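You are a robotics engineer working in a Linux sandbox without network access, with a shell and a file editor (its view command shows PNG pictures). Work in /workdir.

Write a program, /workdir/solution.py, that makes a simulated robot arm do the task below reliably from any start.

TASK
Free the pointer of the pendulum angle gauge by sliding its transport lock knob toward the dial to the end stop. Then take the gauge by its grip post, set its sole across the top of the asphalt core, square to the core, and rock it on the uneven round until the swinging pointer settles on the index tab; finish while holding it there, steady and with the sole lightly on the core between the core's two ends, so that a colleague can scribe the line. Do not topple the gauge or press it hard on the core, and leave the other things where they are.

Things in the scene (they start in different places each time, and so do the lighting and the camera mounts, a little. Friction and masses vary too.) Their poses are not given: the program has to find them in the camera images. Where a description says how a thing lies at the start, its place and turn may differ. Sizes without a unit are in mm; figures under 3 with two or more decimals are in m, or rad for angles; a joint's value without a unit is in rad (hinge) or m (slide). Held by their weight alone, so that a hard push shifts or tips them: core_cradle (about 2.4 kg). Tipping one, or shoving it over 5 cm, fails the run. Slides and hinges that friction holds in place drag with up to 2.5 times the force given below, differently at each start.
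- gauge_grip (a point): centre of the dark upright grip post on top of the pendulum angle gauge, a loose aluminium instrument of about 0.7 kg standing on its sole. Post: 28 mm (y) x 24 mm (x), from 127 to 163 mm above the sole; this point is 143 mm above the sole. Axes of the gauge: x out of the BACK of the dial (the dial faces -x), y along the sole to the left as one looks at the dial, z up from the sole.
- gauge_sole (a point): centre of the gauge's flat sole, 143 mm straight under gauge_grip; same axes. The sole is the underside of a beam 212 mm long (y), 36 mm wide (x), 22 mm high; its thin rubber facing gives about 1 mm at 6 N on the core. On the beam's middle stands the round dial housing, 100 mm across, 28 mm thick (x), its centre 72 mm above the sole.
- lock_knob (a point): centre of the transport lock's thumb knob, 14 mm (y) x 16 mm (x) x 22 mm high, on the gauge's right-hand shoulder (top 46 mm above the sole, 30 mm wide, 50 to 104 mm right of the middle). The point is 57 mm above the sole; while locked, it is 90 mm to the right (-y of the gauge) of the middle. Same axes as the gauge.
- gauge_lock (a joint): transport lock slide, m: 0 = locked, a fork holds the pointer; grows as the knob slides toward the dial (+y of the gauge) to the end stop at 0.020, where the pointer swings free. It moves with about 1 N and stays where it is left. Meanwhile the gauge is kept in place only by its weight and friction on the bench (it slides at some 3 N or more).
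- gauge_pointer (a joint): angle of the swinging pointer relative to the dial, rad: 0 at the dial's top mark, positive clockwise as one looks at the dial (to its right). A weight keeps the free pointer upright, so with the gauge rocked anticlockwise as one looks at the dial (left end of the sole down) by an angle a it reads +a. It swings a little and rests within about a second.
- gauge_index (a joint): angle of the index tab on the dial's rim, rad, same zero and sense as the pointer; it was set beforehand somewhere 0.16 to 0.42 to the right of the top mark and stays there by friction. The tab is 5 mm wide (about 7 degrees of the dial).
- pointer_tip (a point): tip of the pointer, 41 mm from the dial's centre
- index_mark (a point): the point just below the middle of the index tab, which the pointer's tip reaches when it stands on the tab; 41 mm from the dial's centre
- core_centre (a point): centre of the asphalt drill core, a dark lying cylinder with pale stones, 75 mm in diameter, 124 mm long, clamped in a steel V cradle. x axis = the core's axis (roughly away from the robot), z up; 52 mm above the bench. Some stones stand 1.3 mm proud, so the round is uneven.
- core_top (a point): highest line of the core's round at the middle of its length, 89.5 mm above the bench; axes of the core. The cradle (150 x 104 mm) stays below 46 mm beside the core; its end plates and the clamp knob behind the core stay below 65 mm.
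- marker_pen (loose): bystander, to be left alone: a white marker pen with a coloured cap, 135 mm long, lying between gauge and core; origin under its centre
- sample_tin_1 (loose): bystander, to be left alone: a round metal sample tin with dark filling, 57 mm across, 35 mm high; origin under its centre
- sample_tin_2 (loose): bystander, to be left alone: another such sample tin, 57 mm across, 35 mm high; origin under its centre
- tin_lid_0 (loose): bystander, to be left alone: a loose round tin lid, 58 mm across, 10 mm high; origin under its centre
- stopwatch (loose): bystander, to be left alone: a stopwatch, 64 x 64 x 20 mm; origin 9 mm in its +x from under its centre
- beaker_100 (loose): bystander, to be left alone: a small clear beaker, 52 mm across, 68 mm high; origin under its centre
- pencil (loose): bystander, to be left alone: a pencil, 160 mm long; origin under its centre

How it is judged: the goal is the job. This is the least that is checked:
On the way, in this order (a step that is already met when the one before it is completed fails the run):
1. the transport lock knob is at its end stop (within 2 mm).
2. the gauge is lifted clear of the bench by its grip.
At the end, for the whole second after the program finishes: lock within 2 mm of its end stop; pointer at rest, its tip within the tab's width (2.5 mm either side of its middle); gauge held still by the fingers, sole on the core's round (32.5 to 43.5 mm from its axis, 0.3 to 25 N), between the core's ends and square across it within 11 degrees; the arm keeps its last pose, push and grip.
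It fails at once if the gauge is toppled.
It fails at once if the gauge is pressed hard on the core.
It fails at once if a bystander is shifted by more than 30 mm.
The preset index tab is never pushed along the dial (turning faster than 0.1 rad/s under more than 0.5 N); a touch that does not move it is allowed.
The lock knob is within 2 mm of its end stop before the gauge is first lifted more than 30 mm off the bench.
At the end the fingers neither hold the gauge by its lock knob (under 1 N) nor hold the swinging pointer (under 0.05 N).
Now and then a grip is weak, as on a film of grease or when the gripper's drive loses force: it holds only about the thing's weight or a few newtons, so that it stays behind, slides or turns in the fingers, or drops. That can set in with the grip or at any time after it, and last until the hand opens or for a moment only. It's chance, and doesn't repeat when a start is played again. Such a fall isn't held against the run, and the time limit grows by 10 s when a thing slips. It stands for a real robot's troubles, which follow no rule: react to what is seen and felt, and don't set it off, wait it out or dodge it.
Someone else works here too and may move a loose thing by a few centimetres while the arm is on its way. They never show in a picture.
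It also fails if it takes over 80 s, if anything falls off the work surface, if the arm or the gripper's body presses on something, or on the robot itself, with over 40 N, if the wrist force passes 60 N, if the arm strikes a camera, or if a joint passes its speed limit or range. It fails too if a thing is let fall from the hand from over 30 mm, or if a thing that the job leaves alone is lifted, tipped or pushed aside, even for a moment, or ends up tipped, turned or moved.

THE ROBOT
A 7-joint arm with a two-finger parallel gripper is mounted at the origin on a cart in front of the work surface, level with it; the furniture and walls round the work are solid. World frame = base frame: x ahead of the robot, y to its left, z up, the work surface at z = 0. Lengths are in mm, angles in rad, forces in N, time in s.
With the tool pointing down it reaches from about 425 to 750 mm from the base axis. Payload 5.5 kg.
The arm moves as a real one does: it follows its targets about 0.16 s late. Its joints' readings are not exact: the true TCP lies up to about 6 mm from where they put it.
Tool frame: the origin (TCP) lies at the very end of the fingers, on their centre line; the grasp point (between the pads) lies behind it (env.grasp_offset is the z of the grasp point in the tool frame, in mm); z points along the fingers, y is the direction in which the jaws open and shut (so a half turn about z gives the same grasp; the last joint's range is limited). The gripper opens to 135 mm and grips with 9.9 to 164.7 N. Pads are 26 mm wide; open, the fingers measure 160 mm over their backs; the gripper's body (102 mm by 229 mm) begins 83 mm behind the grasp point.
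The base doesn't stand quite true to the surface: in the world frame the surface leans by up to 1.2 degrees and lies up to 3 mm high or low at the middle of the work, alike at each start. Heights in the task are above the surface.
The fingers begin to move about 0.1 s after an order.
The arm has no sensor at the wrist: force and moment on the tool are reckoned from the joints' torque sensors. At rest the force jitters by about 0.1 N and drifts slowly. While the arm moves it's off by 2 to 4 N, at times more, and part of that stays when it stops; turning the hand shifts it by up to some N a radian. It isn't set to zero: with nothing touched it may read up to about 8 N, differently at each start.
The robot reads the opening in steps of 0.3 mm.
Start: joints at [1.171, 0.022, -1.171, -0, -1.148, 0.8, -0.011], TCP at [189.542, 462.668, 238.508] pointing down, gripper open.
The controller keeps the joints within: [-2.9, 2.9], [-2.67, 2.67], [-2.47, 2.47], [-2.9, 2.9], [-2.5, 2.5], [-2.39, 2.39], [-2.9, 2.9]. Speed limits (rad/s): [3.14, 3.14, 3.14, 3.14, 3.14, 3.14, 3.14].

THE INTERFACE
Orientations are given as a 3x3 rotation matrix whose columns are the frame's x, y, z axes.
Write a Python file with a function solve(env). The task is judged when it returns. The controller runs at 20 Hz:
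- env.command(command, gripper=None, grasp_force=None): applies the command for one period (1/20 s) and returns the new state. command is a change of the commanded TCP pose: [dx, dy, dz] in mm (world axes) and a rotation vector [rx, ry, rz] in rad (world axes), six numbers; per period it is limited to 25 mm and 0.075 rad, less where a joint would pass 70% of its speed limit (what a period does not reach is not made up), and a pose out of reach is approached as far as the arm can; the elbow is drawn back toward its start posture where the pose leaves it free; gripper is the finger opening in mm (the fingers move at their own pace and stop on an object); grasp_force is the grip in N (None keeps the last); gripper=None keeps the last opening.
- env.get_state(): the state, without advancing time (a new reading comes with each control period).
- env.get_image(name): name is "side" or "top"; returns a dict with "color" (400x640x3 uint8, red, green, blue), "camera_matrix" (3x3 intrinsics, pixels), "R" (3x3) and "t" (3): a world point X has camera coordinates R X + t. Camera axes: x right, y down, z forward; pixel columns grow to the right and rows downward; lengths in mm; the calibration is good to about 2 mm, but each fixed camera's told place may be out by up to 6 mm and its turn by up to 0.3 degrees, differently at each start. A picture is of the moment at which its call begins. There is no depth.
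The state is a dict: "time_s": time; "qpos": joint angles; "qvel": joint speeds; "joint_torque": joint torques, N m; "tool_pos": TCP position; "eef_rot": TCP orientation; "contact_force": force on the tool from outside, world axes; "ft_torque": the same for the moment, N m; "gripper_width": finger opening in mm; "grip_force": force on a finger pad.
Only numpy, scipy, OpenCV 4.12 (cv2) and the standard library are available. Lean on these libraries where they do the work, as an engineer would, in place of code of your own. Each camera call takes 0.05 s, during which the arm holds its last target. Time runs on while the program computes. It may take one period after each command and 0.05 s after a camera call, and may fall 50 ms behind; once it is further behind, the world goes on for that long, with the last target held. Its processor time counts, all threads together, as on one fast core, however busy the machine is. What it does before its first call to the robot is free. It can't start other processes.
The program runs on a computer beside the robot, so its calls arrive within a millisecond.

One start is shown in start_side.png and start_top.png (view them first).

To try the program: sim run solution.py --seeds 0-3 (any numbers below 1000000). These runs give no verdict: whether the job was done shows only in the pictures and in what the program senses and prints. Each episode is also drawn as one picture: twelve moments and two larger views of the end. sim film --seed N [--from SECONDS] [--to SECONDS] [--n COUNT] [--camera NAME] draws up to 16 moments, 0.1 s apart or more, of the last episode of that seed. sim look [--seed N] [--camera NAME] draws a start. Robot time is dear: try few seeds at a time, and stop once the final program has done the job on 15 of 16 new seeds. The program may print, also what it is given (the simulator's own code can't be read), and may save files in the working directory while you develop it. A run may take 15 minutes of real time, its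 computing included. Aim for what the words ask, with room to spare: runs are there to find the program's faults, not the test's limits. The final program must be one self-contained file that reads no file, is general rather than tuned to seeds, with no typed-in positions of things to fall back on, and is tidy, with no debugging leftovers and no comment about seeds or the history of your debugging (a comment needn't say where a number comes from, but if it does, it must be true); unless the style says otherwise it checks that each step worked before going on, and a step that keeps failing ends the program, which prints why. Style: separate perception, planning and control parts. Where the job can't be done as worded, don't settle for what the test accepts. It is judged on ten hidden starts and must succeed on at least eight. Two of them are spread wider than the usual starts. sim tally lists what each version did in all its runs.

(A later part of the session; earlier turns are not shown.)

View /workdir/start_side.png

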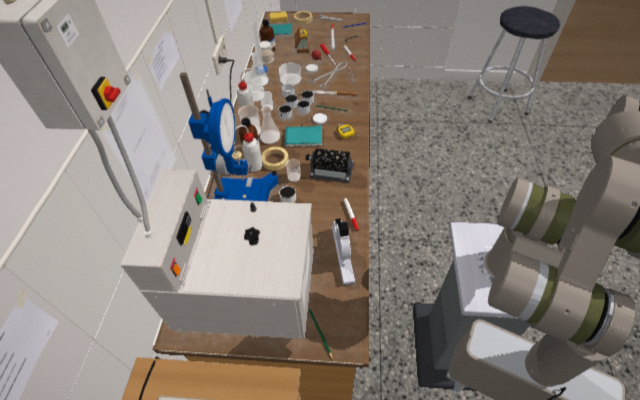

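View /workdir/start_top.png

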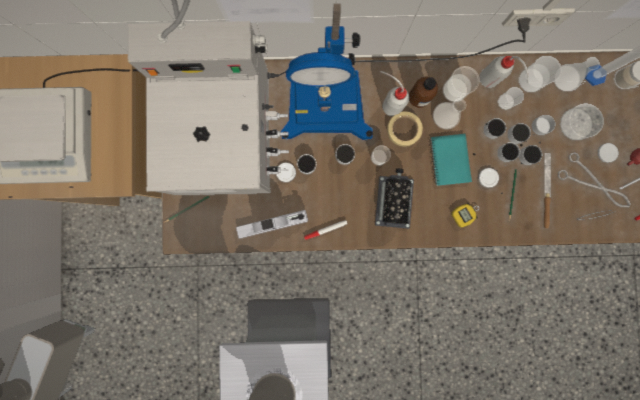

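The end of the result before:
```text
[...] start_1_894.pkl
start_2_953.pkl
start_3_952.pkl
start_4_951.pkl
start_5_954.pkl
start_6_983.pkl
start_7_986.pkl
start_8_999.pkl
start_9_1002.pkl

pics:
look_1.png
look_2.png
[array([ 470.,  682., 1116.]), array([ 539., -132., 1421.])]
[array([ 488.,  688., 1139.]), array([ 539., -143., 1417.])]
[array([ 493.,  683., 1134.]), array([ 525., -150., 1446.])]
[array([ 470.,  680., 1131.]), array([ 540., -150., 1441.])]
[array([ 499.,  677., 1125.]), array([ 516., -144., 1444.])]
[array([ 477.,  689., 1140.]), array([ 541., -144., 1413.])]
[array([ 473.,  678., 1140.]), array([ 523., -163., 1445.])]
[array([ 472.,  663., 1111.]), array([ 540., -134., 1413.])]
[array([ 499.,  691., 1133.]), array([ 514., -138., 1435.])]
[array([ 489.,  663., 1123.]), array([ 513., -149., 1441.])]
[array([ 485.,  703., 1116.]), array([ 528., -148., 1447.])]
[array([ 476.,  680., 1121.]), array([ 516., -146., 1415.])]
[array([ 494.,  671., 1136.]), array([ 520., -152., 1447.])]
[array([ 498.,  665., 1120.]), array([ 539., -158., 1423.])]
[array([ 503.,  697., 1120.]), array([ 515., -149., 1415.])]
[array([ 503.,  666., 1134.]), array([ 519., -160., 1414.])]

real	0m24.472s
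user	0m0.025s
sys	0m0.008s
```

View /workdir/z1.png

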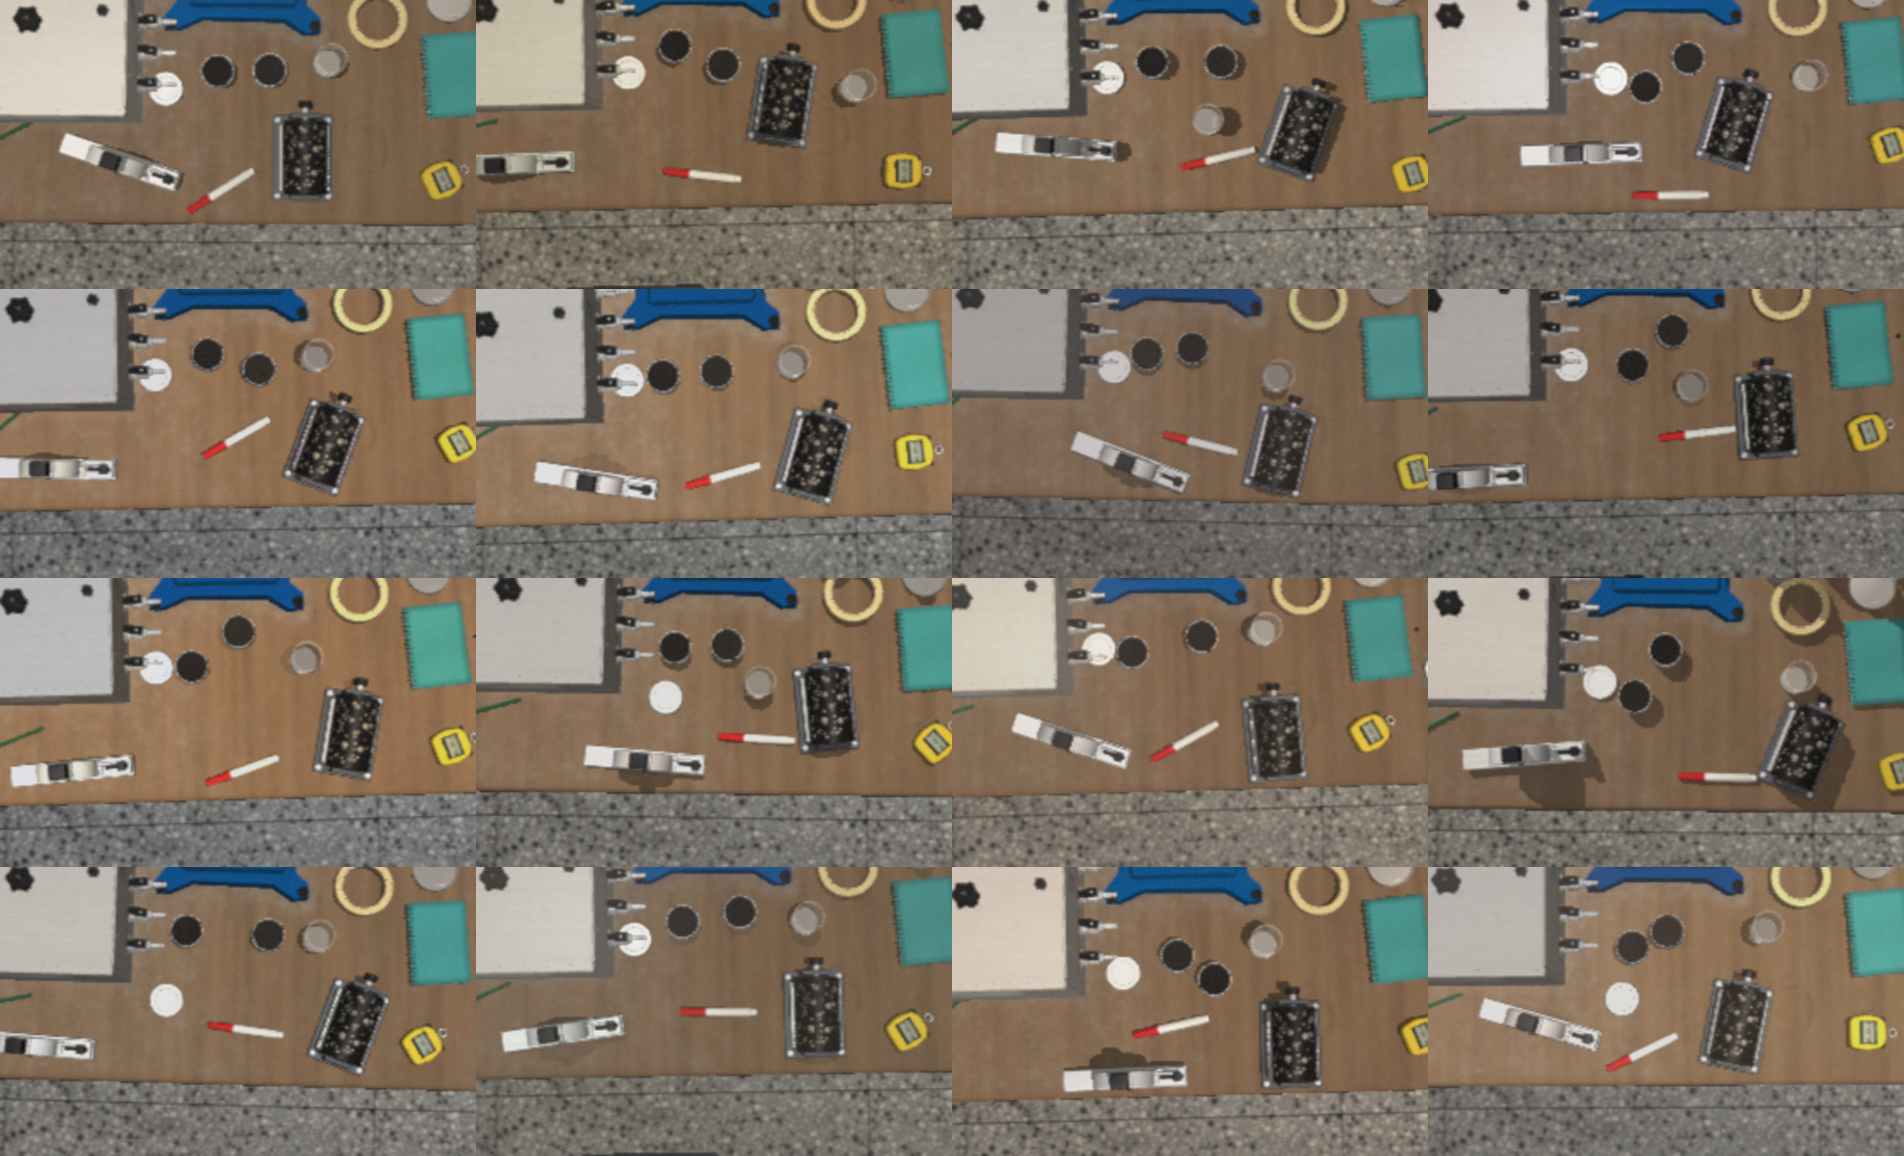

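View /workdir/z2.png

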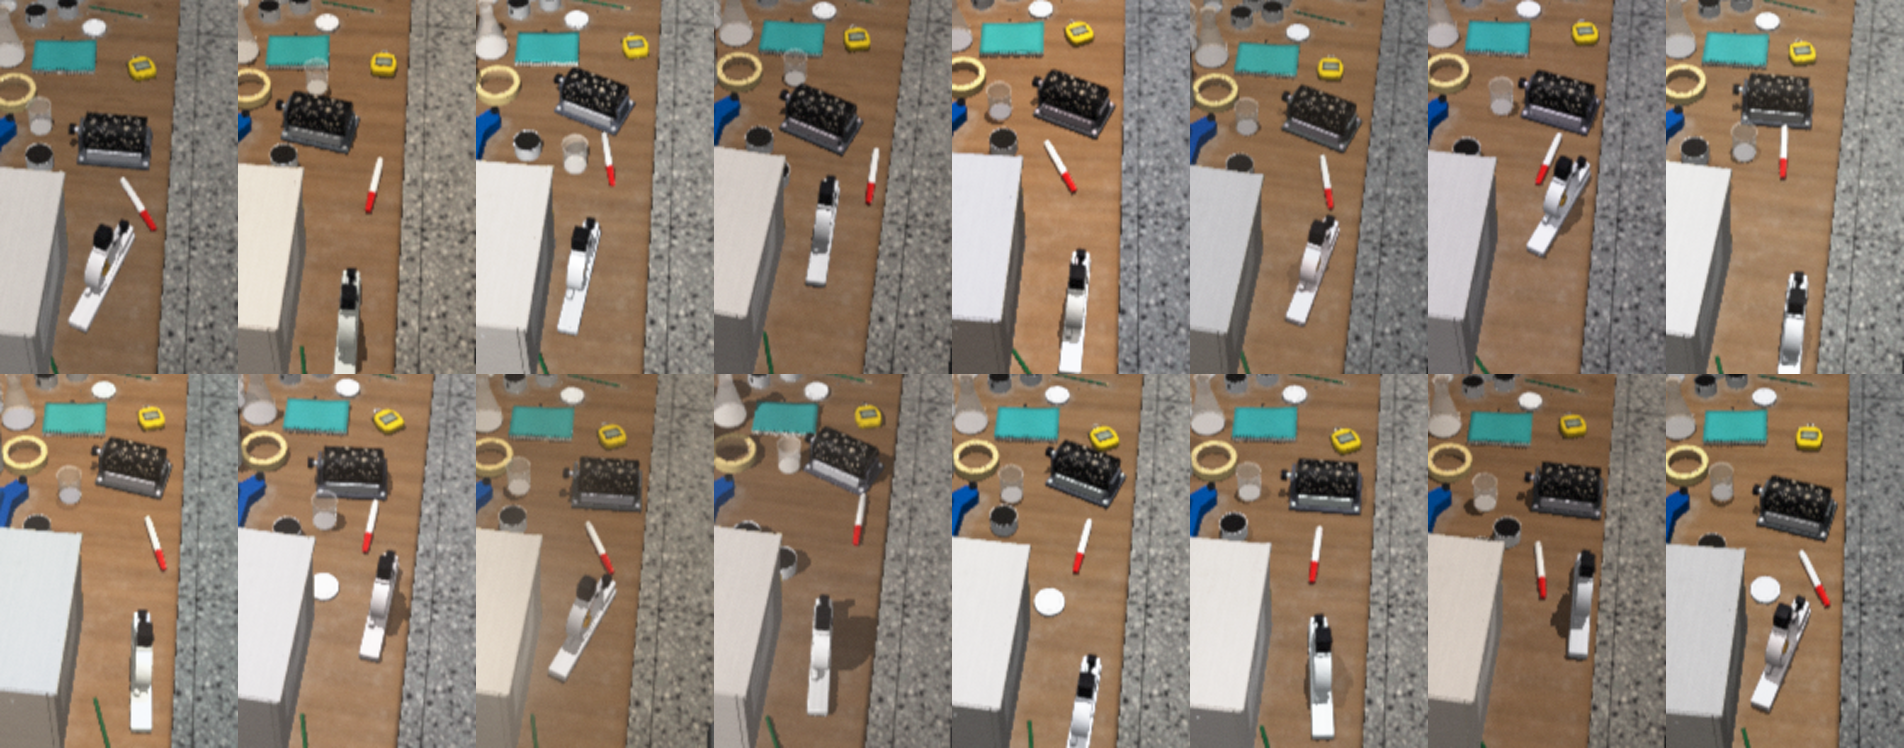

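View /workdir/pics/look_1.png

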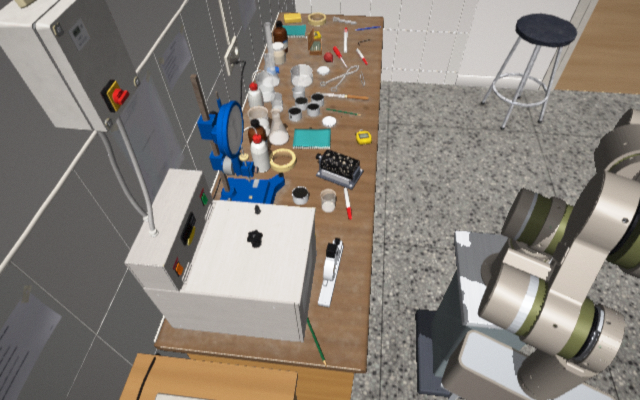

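```bash
cd /workdir; cat > u.py <<'E'
import cv2,glob,pickle,numpy as np
np.set_printoptions(precision=2,suppress=True,linewidth=160)
fs=sorted(glob.glob('data/start*'),key=lambda f:int(f.split('_')[1]))
ims=[pickle.load(open(f,'rb')) for f in fs]
def rect(c,z,x0=350,x1=800,y0=-450,y1=450,s=1.):
    X,Y=np.meshgrid(np.arange(x1,x0,-s),np.arange(y1,y0,-s),indexing='ij')
    P=np.stack([X,Y,0*X+z],-1)@c['R'].T+c['t'];p=P@c['camera_matrix'].T
    return cv2.remap(c['color'][...,::-1].copy(),(p[...,0]/p[...,2]).astype('f4'),(p[...,1]/p[...,2]).astype('f4'),cv2.INTER_CUBIC)
E
python3 -c "
from u import *
d=ims[0]
cv2.imwrite('z1.png',np.vstack([np.hstack([rect(d[n],z) for n in ('top','side')]) for z in (0,200,240)]))
"; sim look --camera foo
```

View /workdir/z1.png

```text
refused: cameras: side, top
```

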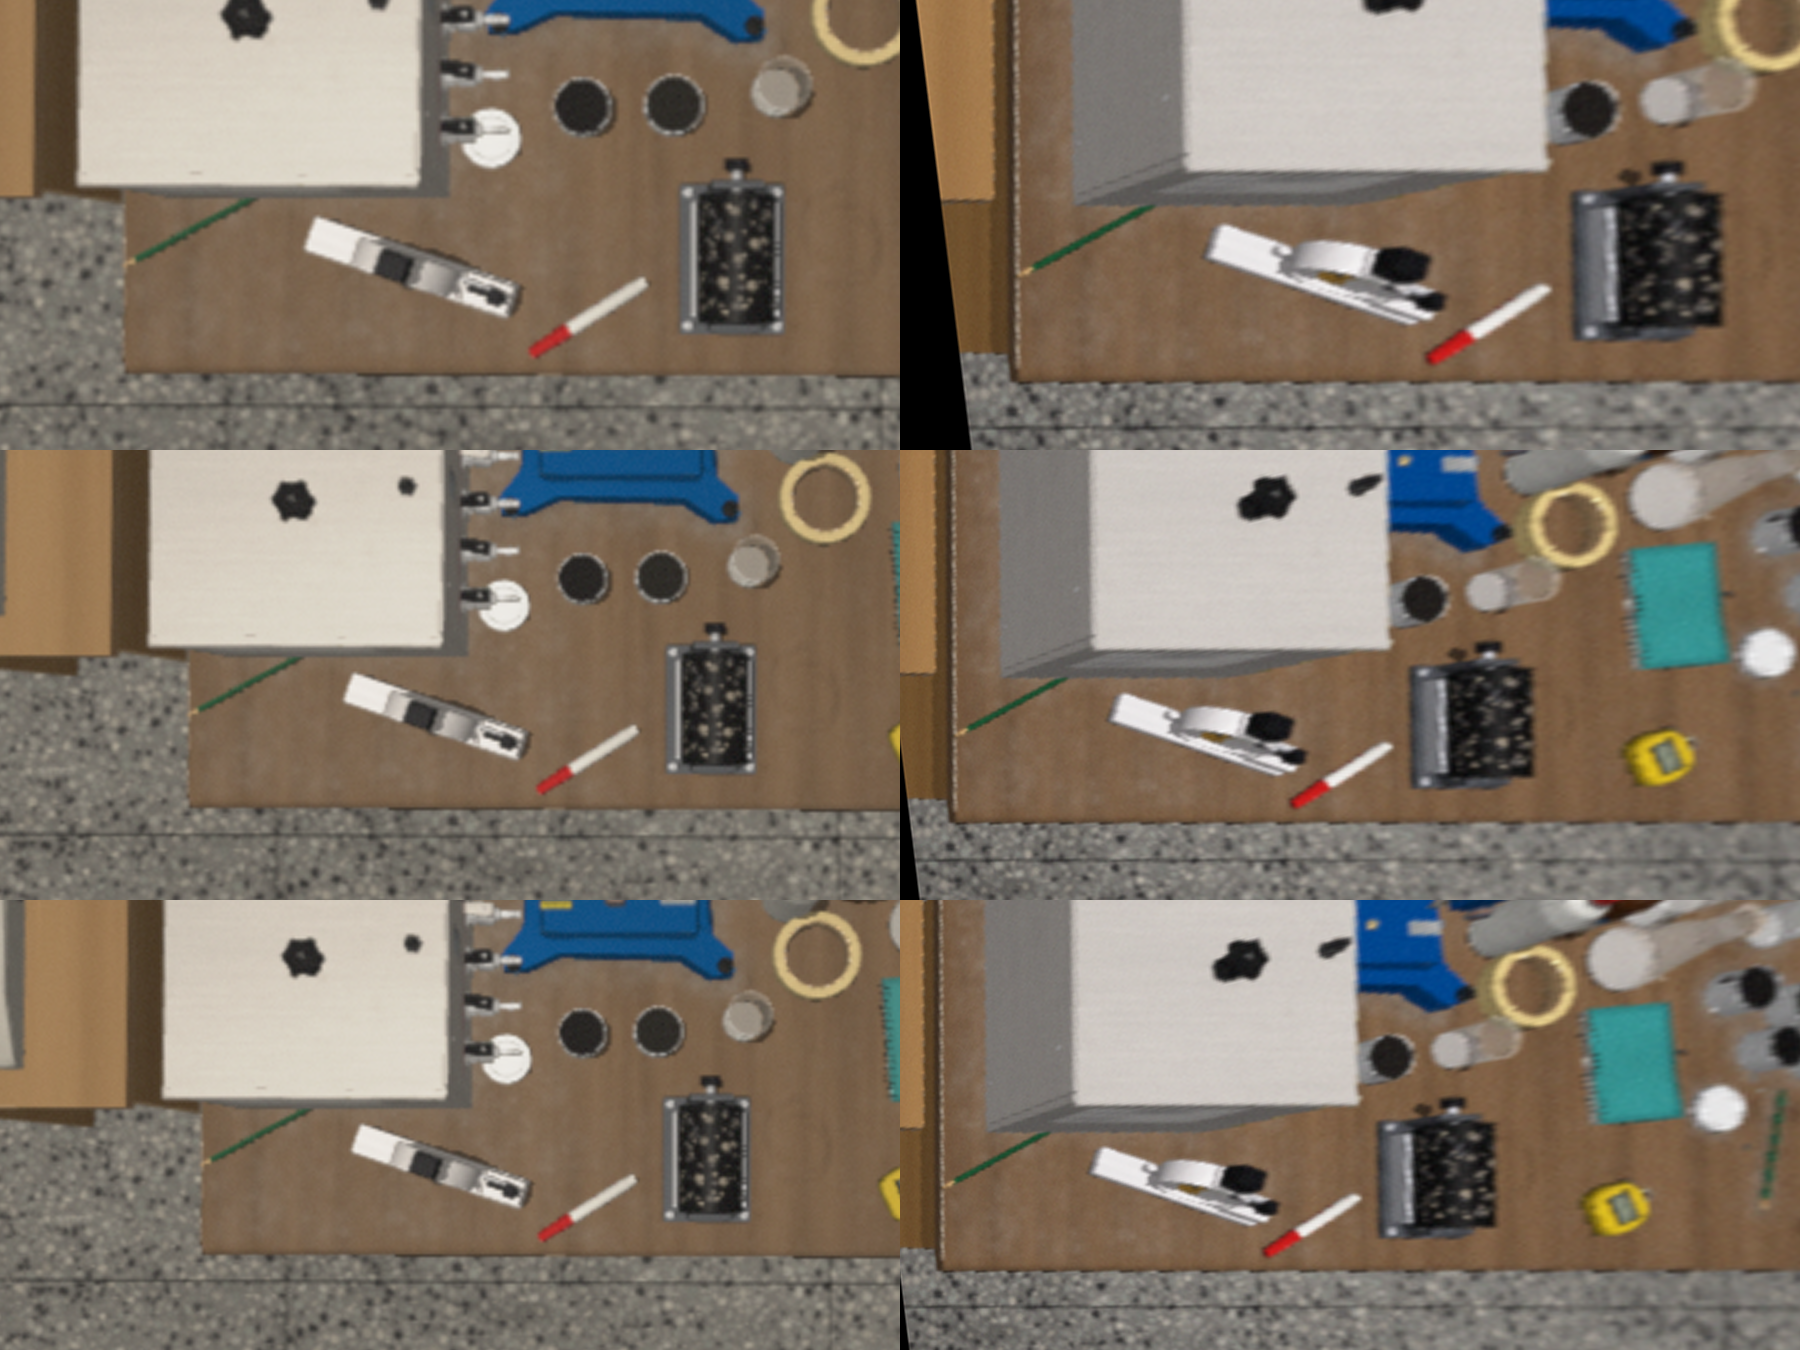

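```bash
cd /workdir; cat > ex1.py <<'E'
import numpy as np, pickle
from scipy.spatial.transform import Rotation as Ro
D=np.diag([-1.,1,-1])
def solve(env):
    s=env.get_state(); p=s['tool_pos'].copy(); R=s['eef_rot'].copy(); log=[]; pics=[]
    def go(p1,R1,g=None,v=250,w=1.0):
        nonlocal p,R
        p1=np.array(p1,float); rv=Ro.from_matrix(R1@R.T).as_rotvec()
        n=int(max(np.linalg.norm(p1-p)/v,np.linalg.norm(rv)/w,.3)*1.5*20)
        u=np.linspace(0,1,n+1);u=u*u*(3-2*u)
        for du in np.diff(u): log.append(env.command(np.r_[(p1-p)*du,rv*du],g))
        for i in range(12): log.append(env.command(np.zeros(6)))
        s=log[-1]; p=s['tool_pos'].copy(); R=s['eef_rot'].copy()
        print(np.round(p-p1,1),np.round(Ro.from_matrix(R1@R.T).magnitude(),3),s['qpos'].round(2),s['contact_force'].round(1),s['gripper_width'],s['time_s'])
        pics.append(dict(s=s,side=env.get_image('side'),top=env.get_image('top')))
    E=lambda z,y,x:Ro.from_euler('ZYX',[z,y,x],degrees=True).as_matrix()
    go([420,280,330],E(30,0,0)@D,0)
    go([480,50,300],D)
    go([480,50,300],E(0,0,25)@D)
    go([480,50,300],E(0,-30,0)@D,60)
    go([480,50,300],E(0,-30,0)@E(-90,0,0)@D,0)
    go([480,50,300],E(0,0,55)@E(-90,0,0)@D,60)
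    go([480,200,450],E(0,0,70)@E(-90,0,0)@D,0)
    go([480,200,450],E(0,0,60)@D,0)
    go([480,-100,300],E(0,0,-24)@D,0)
    go([380,0,200],E(0,-25,0)@D,0)
    pickle.dump((log,pics),open('data/ex1.pkl','wb'))
E
sim run ex1.py --seeds 4; python3 -c "
from u import *
log,pics=pickle.load(open('data/ex1.pkl','rb'))
t=[np.vstack([p['side']['color'],p['top']['color']])[...,::-1] for p in pics]
cv2.imwrite('z1.png',np.vstack([np.hstack(t[1:4]),np.hstack(t[4:7])]))
cv2.imwrite('z2.png',np.hstack(t[7:]))
"; ls pics
```

View /workdir/z1.png

View /workdir/z2.png

```text
seed 4: ran (23.85 s)
  peaks (forces smoothed over 0.04 s; joint_speed as a share of its limit): {'wrist_N': 1.97, 'joint_speed': 0.43}
  printed:
    [0.1 0.5 0.6] 0.001 [ 0.58  0.1  -0.91  0.   -1.12  1.01  0.05] [-5.7  2.5 -1.1] 0.5760000000000001 2.4
    [-0.2  0.1  0. ] 0.0 [ 0.09  0.01 -1.05  0.   -1.17  0.91  0.09] [-3.4  3.8 -1. ] 0.5760000000000001 4.5
    [ 1.1 -0.6 -0.2] 0.003 [-0.39  0.03 -1.12  0.47 -1.19  0.92 -0.16] [-3.5  3.8 -0.6] 0.5760000000000001 5.85
    [-1.9  0.4 -1. ] 0.006 [ 0.21 -0.65 -1.68 -0.1  -1.25  0.35  0.18] [-3.2  4.6 -3.5] 59.903999999999996 7.55
    [ 1.  -0.1  1.6] 0.004 [ 0.22 -0.65 -1.69 -0.11 -1.23  0.36  1.76] [0.1 5.8 0.5] 0.5760000000000001 10.6
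    [ 0.5 -0.3 -0.7] 0.002 [-0.74  0.23 -1.24  0.87 -1.22  1.    1.18] [2.3 3.3 1.1] 59.903999999999996 12.9
    [-0.5  0.3  0.2] 0.002 [-0.65  0.09 -1.36  1.23 -1.27  0.96  1.46] [2.4 1.6 0.9] 0.5760000000000001 14.85
    [2.4 0.1 0.8] 0.006 [-0.59  0.07 -1.21  1.13 -1.27  0.94 -0.02] [-2.9  2.3 -0. ] 0.5760000000000001 17.9
    [-3.3 -0.1 -0.7] 0.008 [ 0.24  0.02 -1.15 -0.46 -1.21  0.83  0.05] [-3.1  5.7 -1.8] 0.5760000000000001 20.75
    [ 1.6 -0.3  0.3] 0.003 [-0.04 -0.92 -1.96  0.01 -1.41  0.24 -0.03] [-3.3  5.7 -2.3] 0.5760000000000001 22.45
seed 4 drawn, picture: /workdir/pics/film_17_4.png
1 run
film_17_4.png
look_1.png
look_2.png
```

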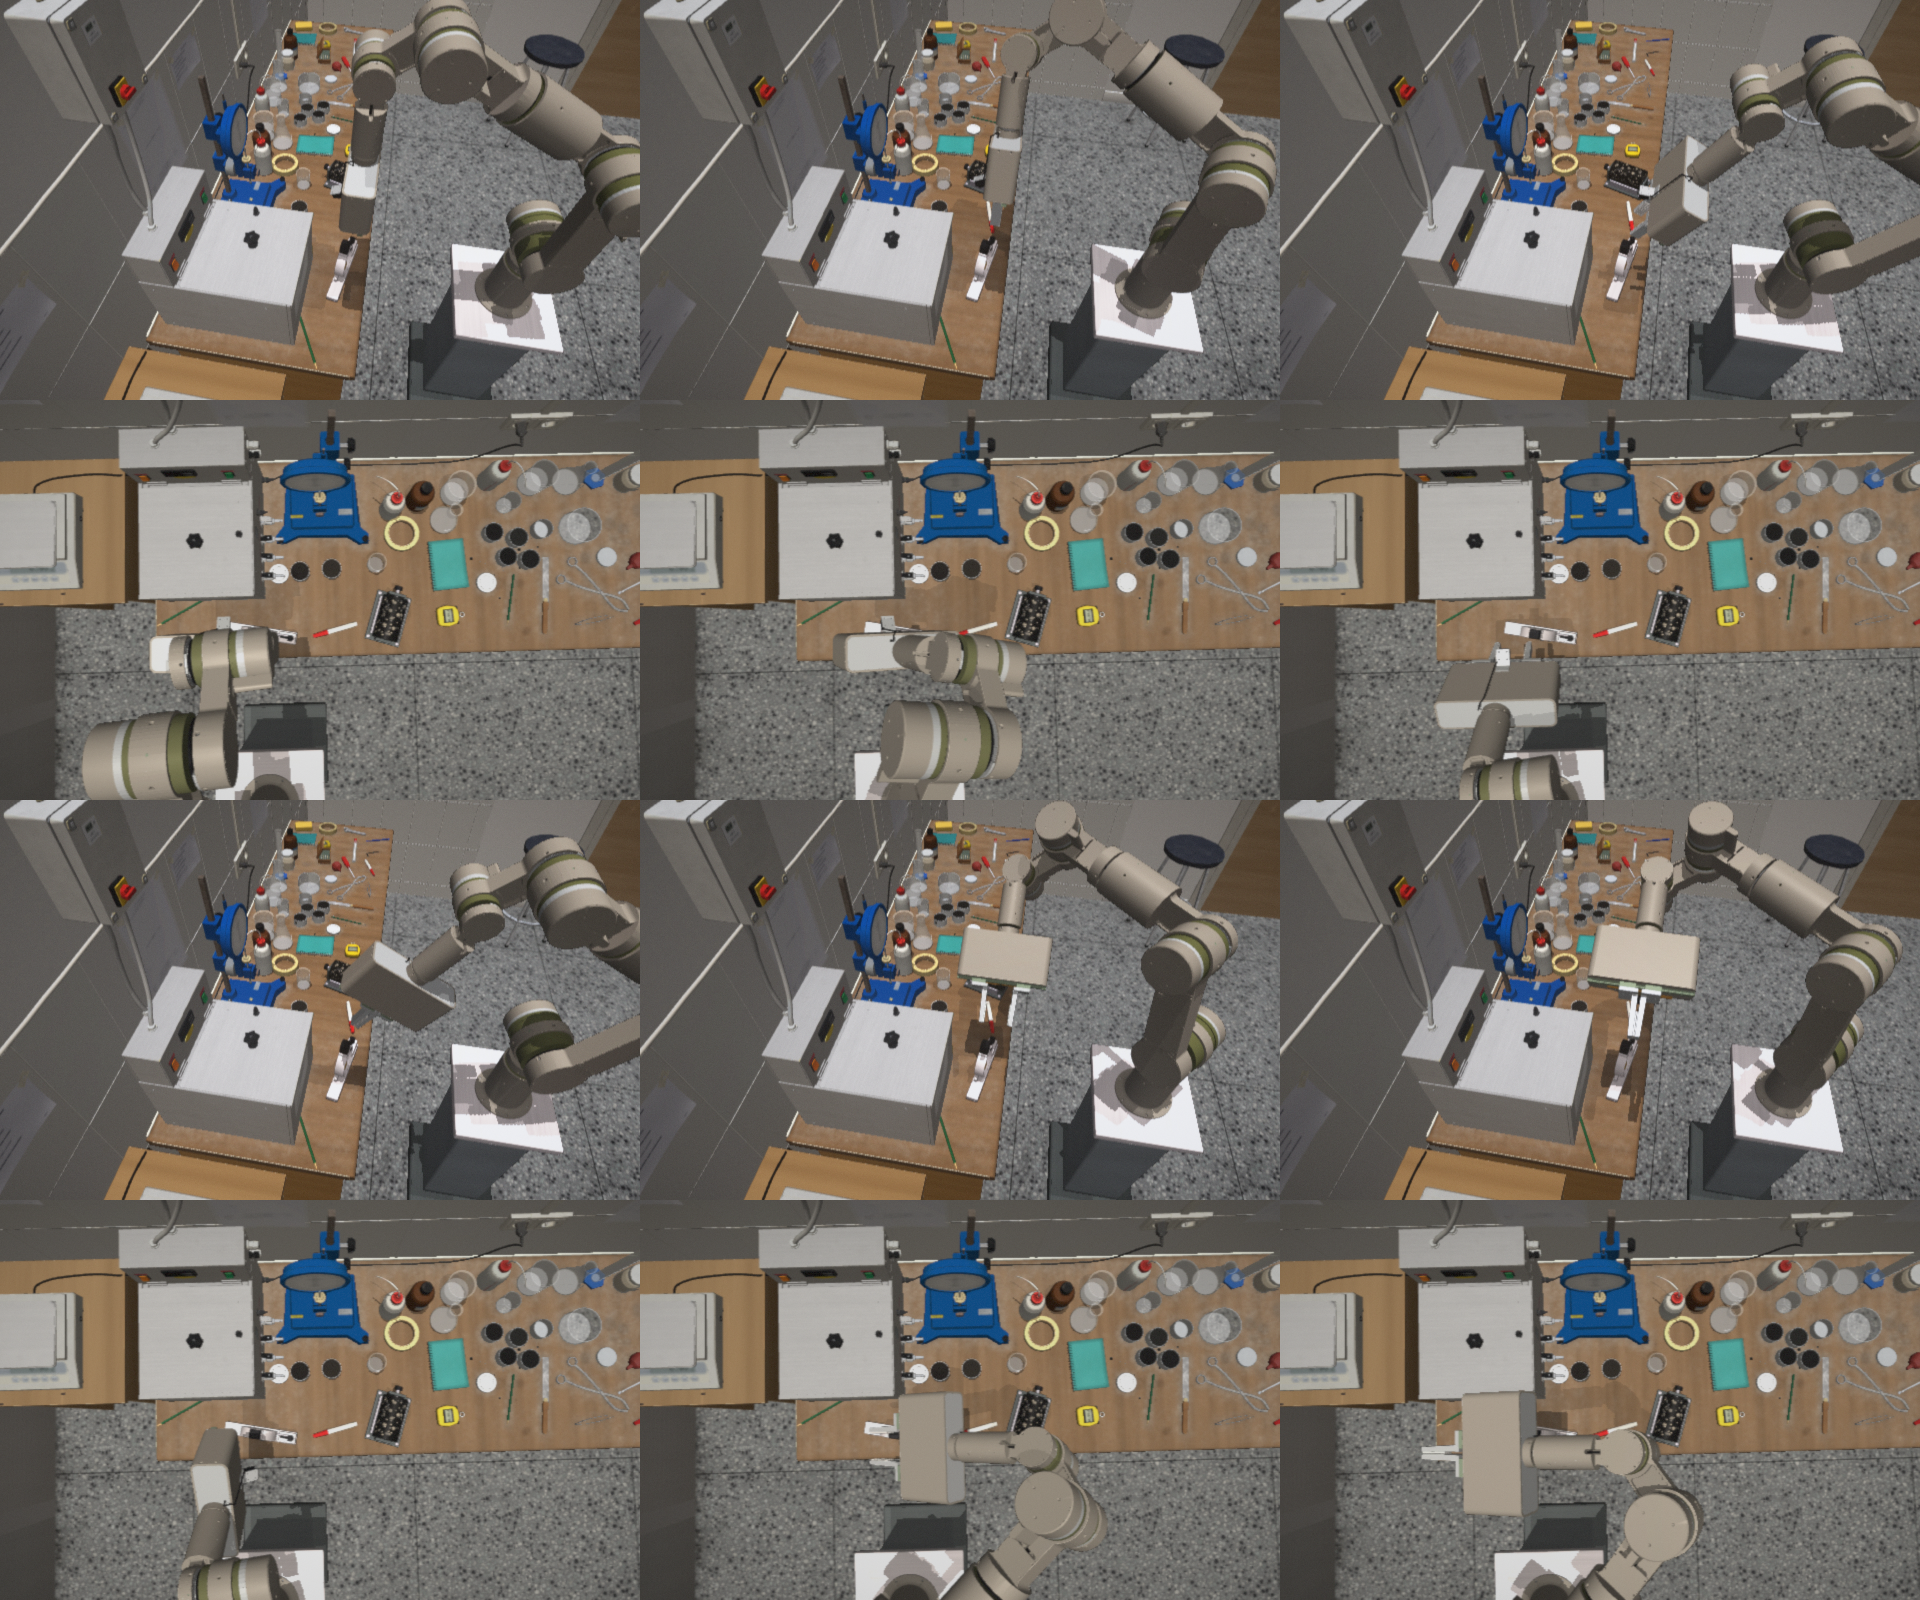

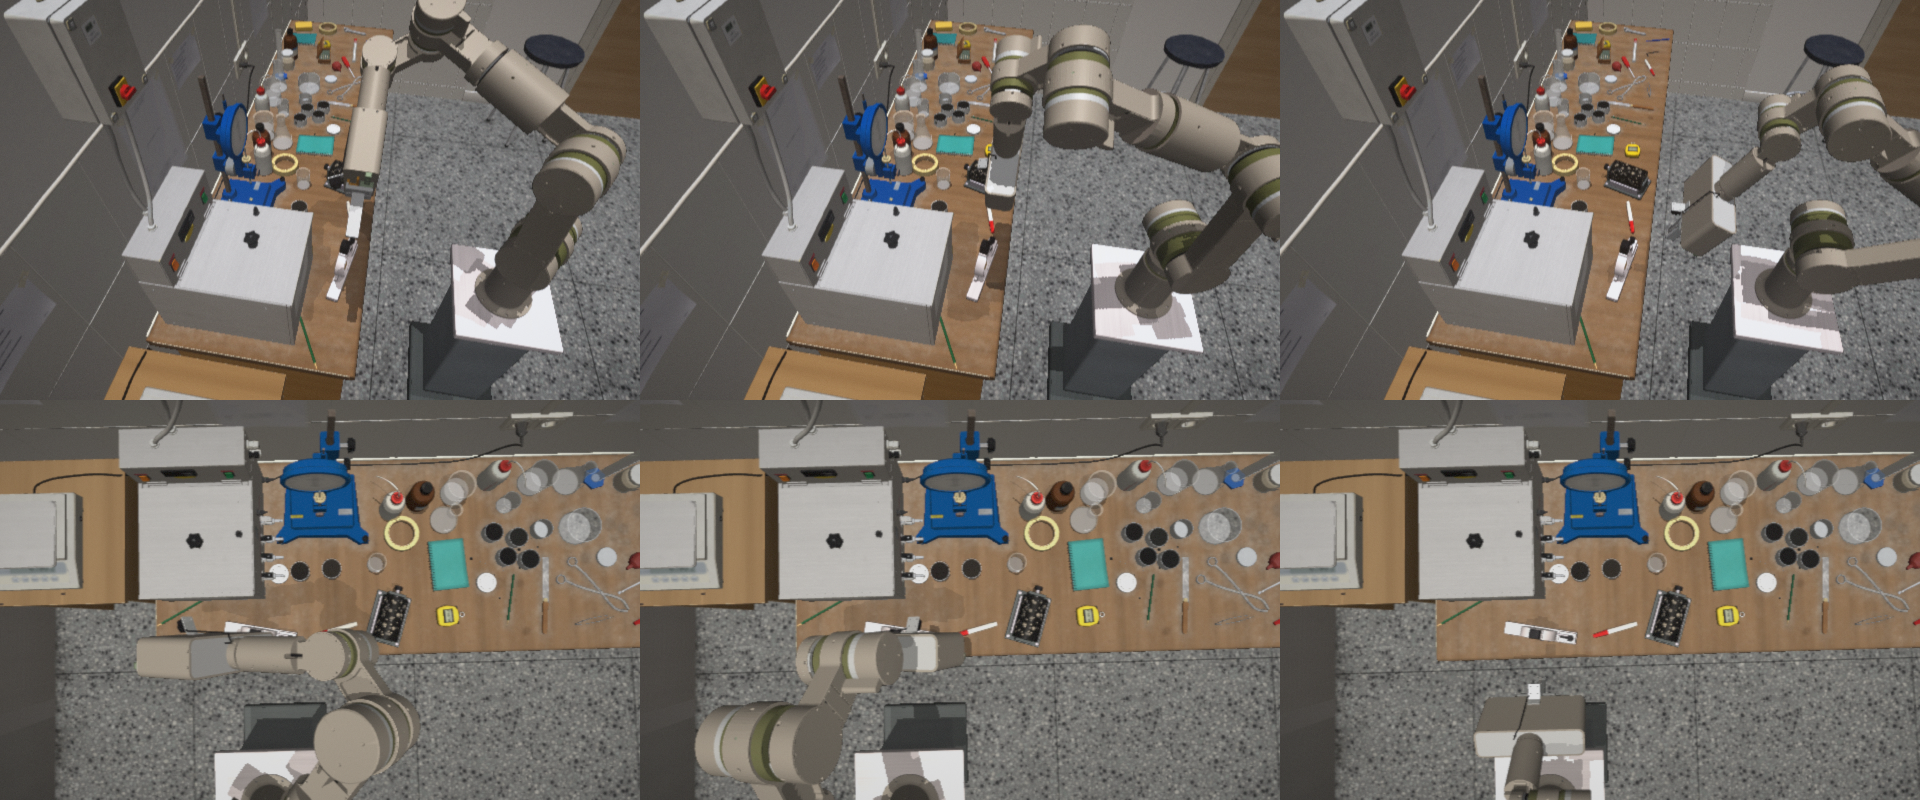

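```bash
cd /workdir; cat > hv.py <<'E'
from u import *
log,pics=pickle.load(open('data/ex1.pkl','rb'))
def toolview(p,cam,ax,off=0,s=.5):
    c=p[cam];R=p['s']['eef_rot'];t=p['s']['tool_pos']
    A,Z=np.meshgrid(np.arange(-150,150,s),np.arange(-260,40,s))
    L=np.zeros(A.shape+(3,));L[...,ax]=A;L[...,2]=Z;L[...,1-ax]=off
    P=(L@R.T+t)@c['R'].T+c['t'];q=P@c['camera_matrix'].T
    im=cv2.remap(c['color'][...,::-1].copy(),(q[...,0]/q[...,2]).astype('f4'),(q[...,1]/q[...,2]).astype('f4'),cv2.INTER_CUBIC)
    for a in range(0,600,40):
        for b in range(0,600,40): cv2.circle(im,(a+20,b),1,(0,0,255),-1)
    cv2.circle(im,(300,520),3,(0,255,0),-1)
    return im
cv2.imwrite('z1.png',np.vstack([np.hstack([toolview(pics[6],'side',1),toolview(pics[6],'top',1),toolview(pics[5],'side',1)]),np.hstack([toolview(pics[7],'side',0),toolview(pics[3],'top',1),toolview(pics[3],'side',0)])]))
# kinematics: product of exponentials fit
from scipy.optimize import least_squares
from scipy.spatial.transform import Rotation as Ro
Q=np.array([s['qpos'] for s in log[::4]]);P=np.array([s['tool_pos'] for s in log[::4]]);RR=np.array([s['eef_rot'] for s in log[::4]])
ax=np.array([[0,0,1],[0,1,0],[0,-1,0],[0,0,1],[0,-1,0],[0,1,0],[0,0,1.]])
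import itertools
for sg in itertools.product([1,-1],repeat=2):
    a=ax.copy();a[3]*=sg[0];a[6]*=sg[1]
    Rs=[np.tile(np.eye(3),(len(Q),1,1))]
    for j in range(7): Rs.append(Rs[-1]@Ro.from_rotvec(Q[:,j:j+1]*a[j]).as_matrix())
    M=np.einsum('nji,njk->nik',Rs[-1],RR)
    A=np.concatenate(Rs[1:],2).reshape(-1,21)
    x,res,rk,_=np.linalg.lstsq(A,P.ravel(),rcond=1e-6)
    print(sg,M.std(0).max(),M.mean(0).ravel(),np.abs(A@x-P.ravel()).max(),x.reshape(7,3))
for s in log[40:100:2]: print(s['time_s'],s['tool_pos'],s['contact_force'],s['ft_torque'])
E
python3 hv.py
```

View /workdir/z1.png

View /workdir/pics/film_17_4.png

```text
(1, 1) 2.494000884719964e-16 [ 1.  0.  0. -0.  1.  0. -0. -0.  1.] 1.1368683772161603e-12 [[  0.     7.06 278.52]
 [ -0.     7.06 313.83]
 [ -0.     7.06 212.34]
 [ -0.    -5.17 212.34]
 [  0.    -5.17 136.71]
 [  0.    -5.17 207.5 ]
 [ -0.     0.   207.49]]
(1, -1) 0.8439647085815652 [ 0.36 -0.2   0.    0.2   0.36 -0.   -0.   -0.    1.  ] 1.4210854715202004e-12 [[  0.     7.06 278.52]
 [  0.     7.06 313.83]
 [ -0.     7.06 212.34]
 [  0.    -5.17 212.34]
 [  0.    -5.17 136.71]
 [  0.    -5.17 207.49]
 [ -0.    -0.   207.49]]
(-1, 1) 0.5623448760816425 [ 0.62  0.11  0.26 -0.23  0.63 -0.04  0.04 -0.25  0.64] 139.50690852717287 [[ 685.19   78.08  315.32]
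 [-420.09   78.08  502.57]
 [ 804.3    78.08  389.25]
 [-705.14  -83.92  389.25]
 [ 777.08  -83.92 -596.69]
 [-446.48  -83.92  274.98]
 [  24.57   19.3   274.98]]
(-1, -1) 0.6926827974346175 [ 0.61 -0.08  0.04  0.08  0.25  0.25  0.04 -0.25  0.64] 141.14429556974443 [[ 670.53   77.9   311.08]
 [-415.86   77.9   517.73]
 [ 819.43   77.9   397.83]
 [-685.37  -67.62  397.83]
 [ 766.01  -67.62 -624.17]
 [-431.83  -67.62  282.03]
 [  17.26  -28.19  282.03]]
2.05 [419.52 280.45 330.71] [-5.21  2.37 -1.44] [0.28 0.84 0.32]
2.15 [419.78 280.42 330.63] [-5.42  2.47 -1.42] [0.28 0.87 0.35]
2.25 [419.91 280.45 330.59] [-5.54  2.68 -1.4 ] [0.34 0.88 0.35]
2.35 [420.01 280.47 330.63] [-5.63  2.53 -1.21] [0.34 0.9  0.35]
2.55 [420.16 280.49 330.69] [-5.81  2.71 -1.13] [0.36 0.93 0.36]
2.65 [420.62 279.8  330.69] [-6.25  3.36 -0.66] [0.46 0.95 0.37]
2.75 [422.81 276.01 330.37] [-6.03  4.77 -0.34] [0.64 0.95 0.41]
2.85 [424.65 266.07 328.45] [-4.53  3.87 -0.81] [0.51 0.69 0.28]
2.95 [428.16 251.58 326.39] [-4.64  3.38 -1.28] [0.39 0.74 0.29]
3.05 [432.86 233.33 324.18] [-5.12  2.52 -1.48] [0.31 0.8  0.29]
3.15 [438.43 212.2  321.46] [-5.09  4.69 -0.25] [0.68 0.8  0.38]
3.25 [444.5  189.08 318.43] [-4.29  3.76 -2.28] [0.44 0.74 0.31]
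3.35 [450.79 164.95 315.25] [-2.72  4.67  0.17] [0.68 0.44 0.29]
3.45 [457.04 140.81 312.05] [-2.54  3.07 -0.74] [0.5  0.48 0.26]
3.55 [462.99 117.67 308.98] [-3.84  3.9  -1.38] [0.58 0.65 0.33]
3.65 [468.28  96.5  306.14] [-2.26  5.59 -2.08] [0.82 0.4  0.34]
3.75 [472.22  78.24 304.27] [-4.72  4.56 -0.85] [0.72 0.79 0.41]
3.85 [475.    64.04 303.33] [-3.94  4.59 -0.49] [0.74 0.63 0.38]
3.95 [477.08  55.04 302.63] [-4.43  4.15 -1.04] [0.66 0.72 0.38]
4.05 [477.96  51.25 302.19] [-3.48  4.73 -1.31] [0.75 0.61 0.36]
4.15 [478.42  50.24 301.89] [-3.94  4.42 -0.24] [0.69 0.63 0.35]
4.25 [479.44  50.11 301.27] [-3.36  4.15 -0.5 ] [0.62 0.56 0.32]
4.35 [479.76  50.1  300.78] [-3.67  3.61 -0.65] [0.56 0.57 0.29]
4.45 [479.87  50.08 300.34] [-3.63  3.95 -0.68] [0.6  0.59 0.3 ]
4.65 [479.86  49.99 299.74] [-3.58  4.48 -0.71] [0.65 0.59 0.3 ]
4.75 [480.3   46.77 299.45] [-3.71  4.67  0.7 ] [0.71 0.57 0.32]
4.85 [481.11  44.51 297.45] [-3.73  4.5   0.42] [0.59 0.57 0.32]
4.95 [482.17  44.83 294.89] [-3.83  5.25 -0.51] [0.55 0.59 0.41]
5.05 [482.69  45.18 294.15] [-3.39  4.97 -1.28] [0.35 0.54 0.45]
5.15 [483.73  45.73 296.22] [-4.56  4.96 -1.08] [0.08 0.7  0.56]
```

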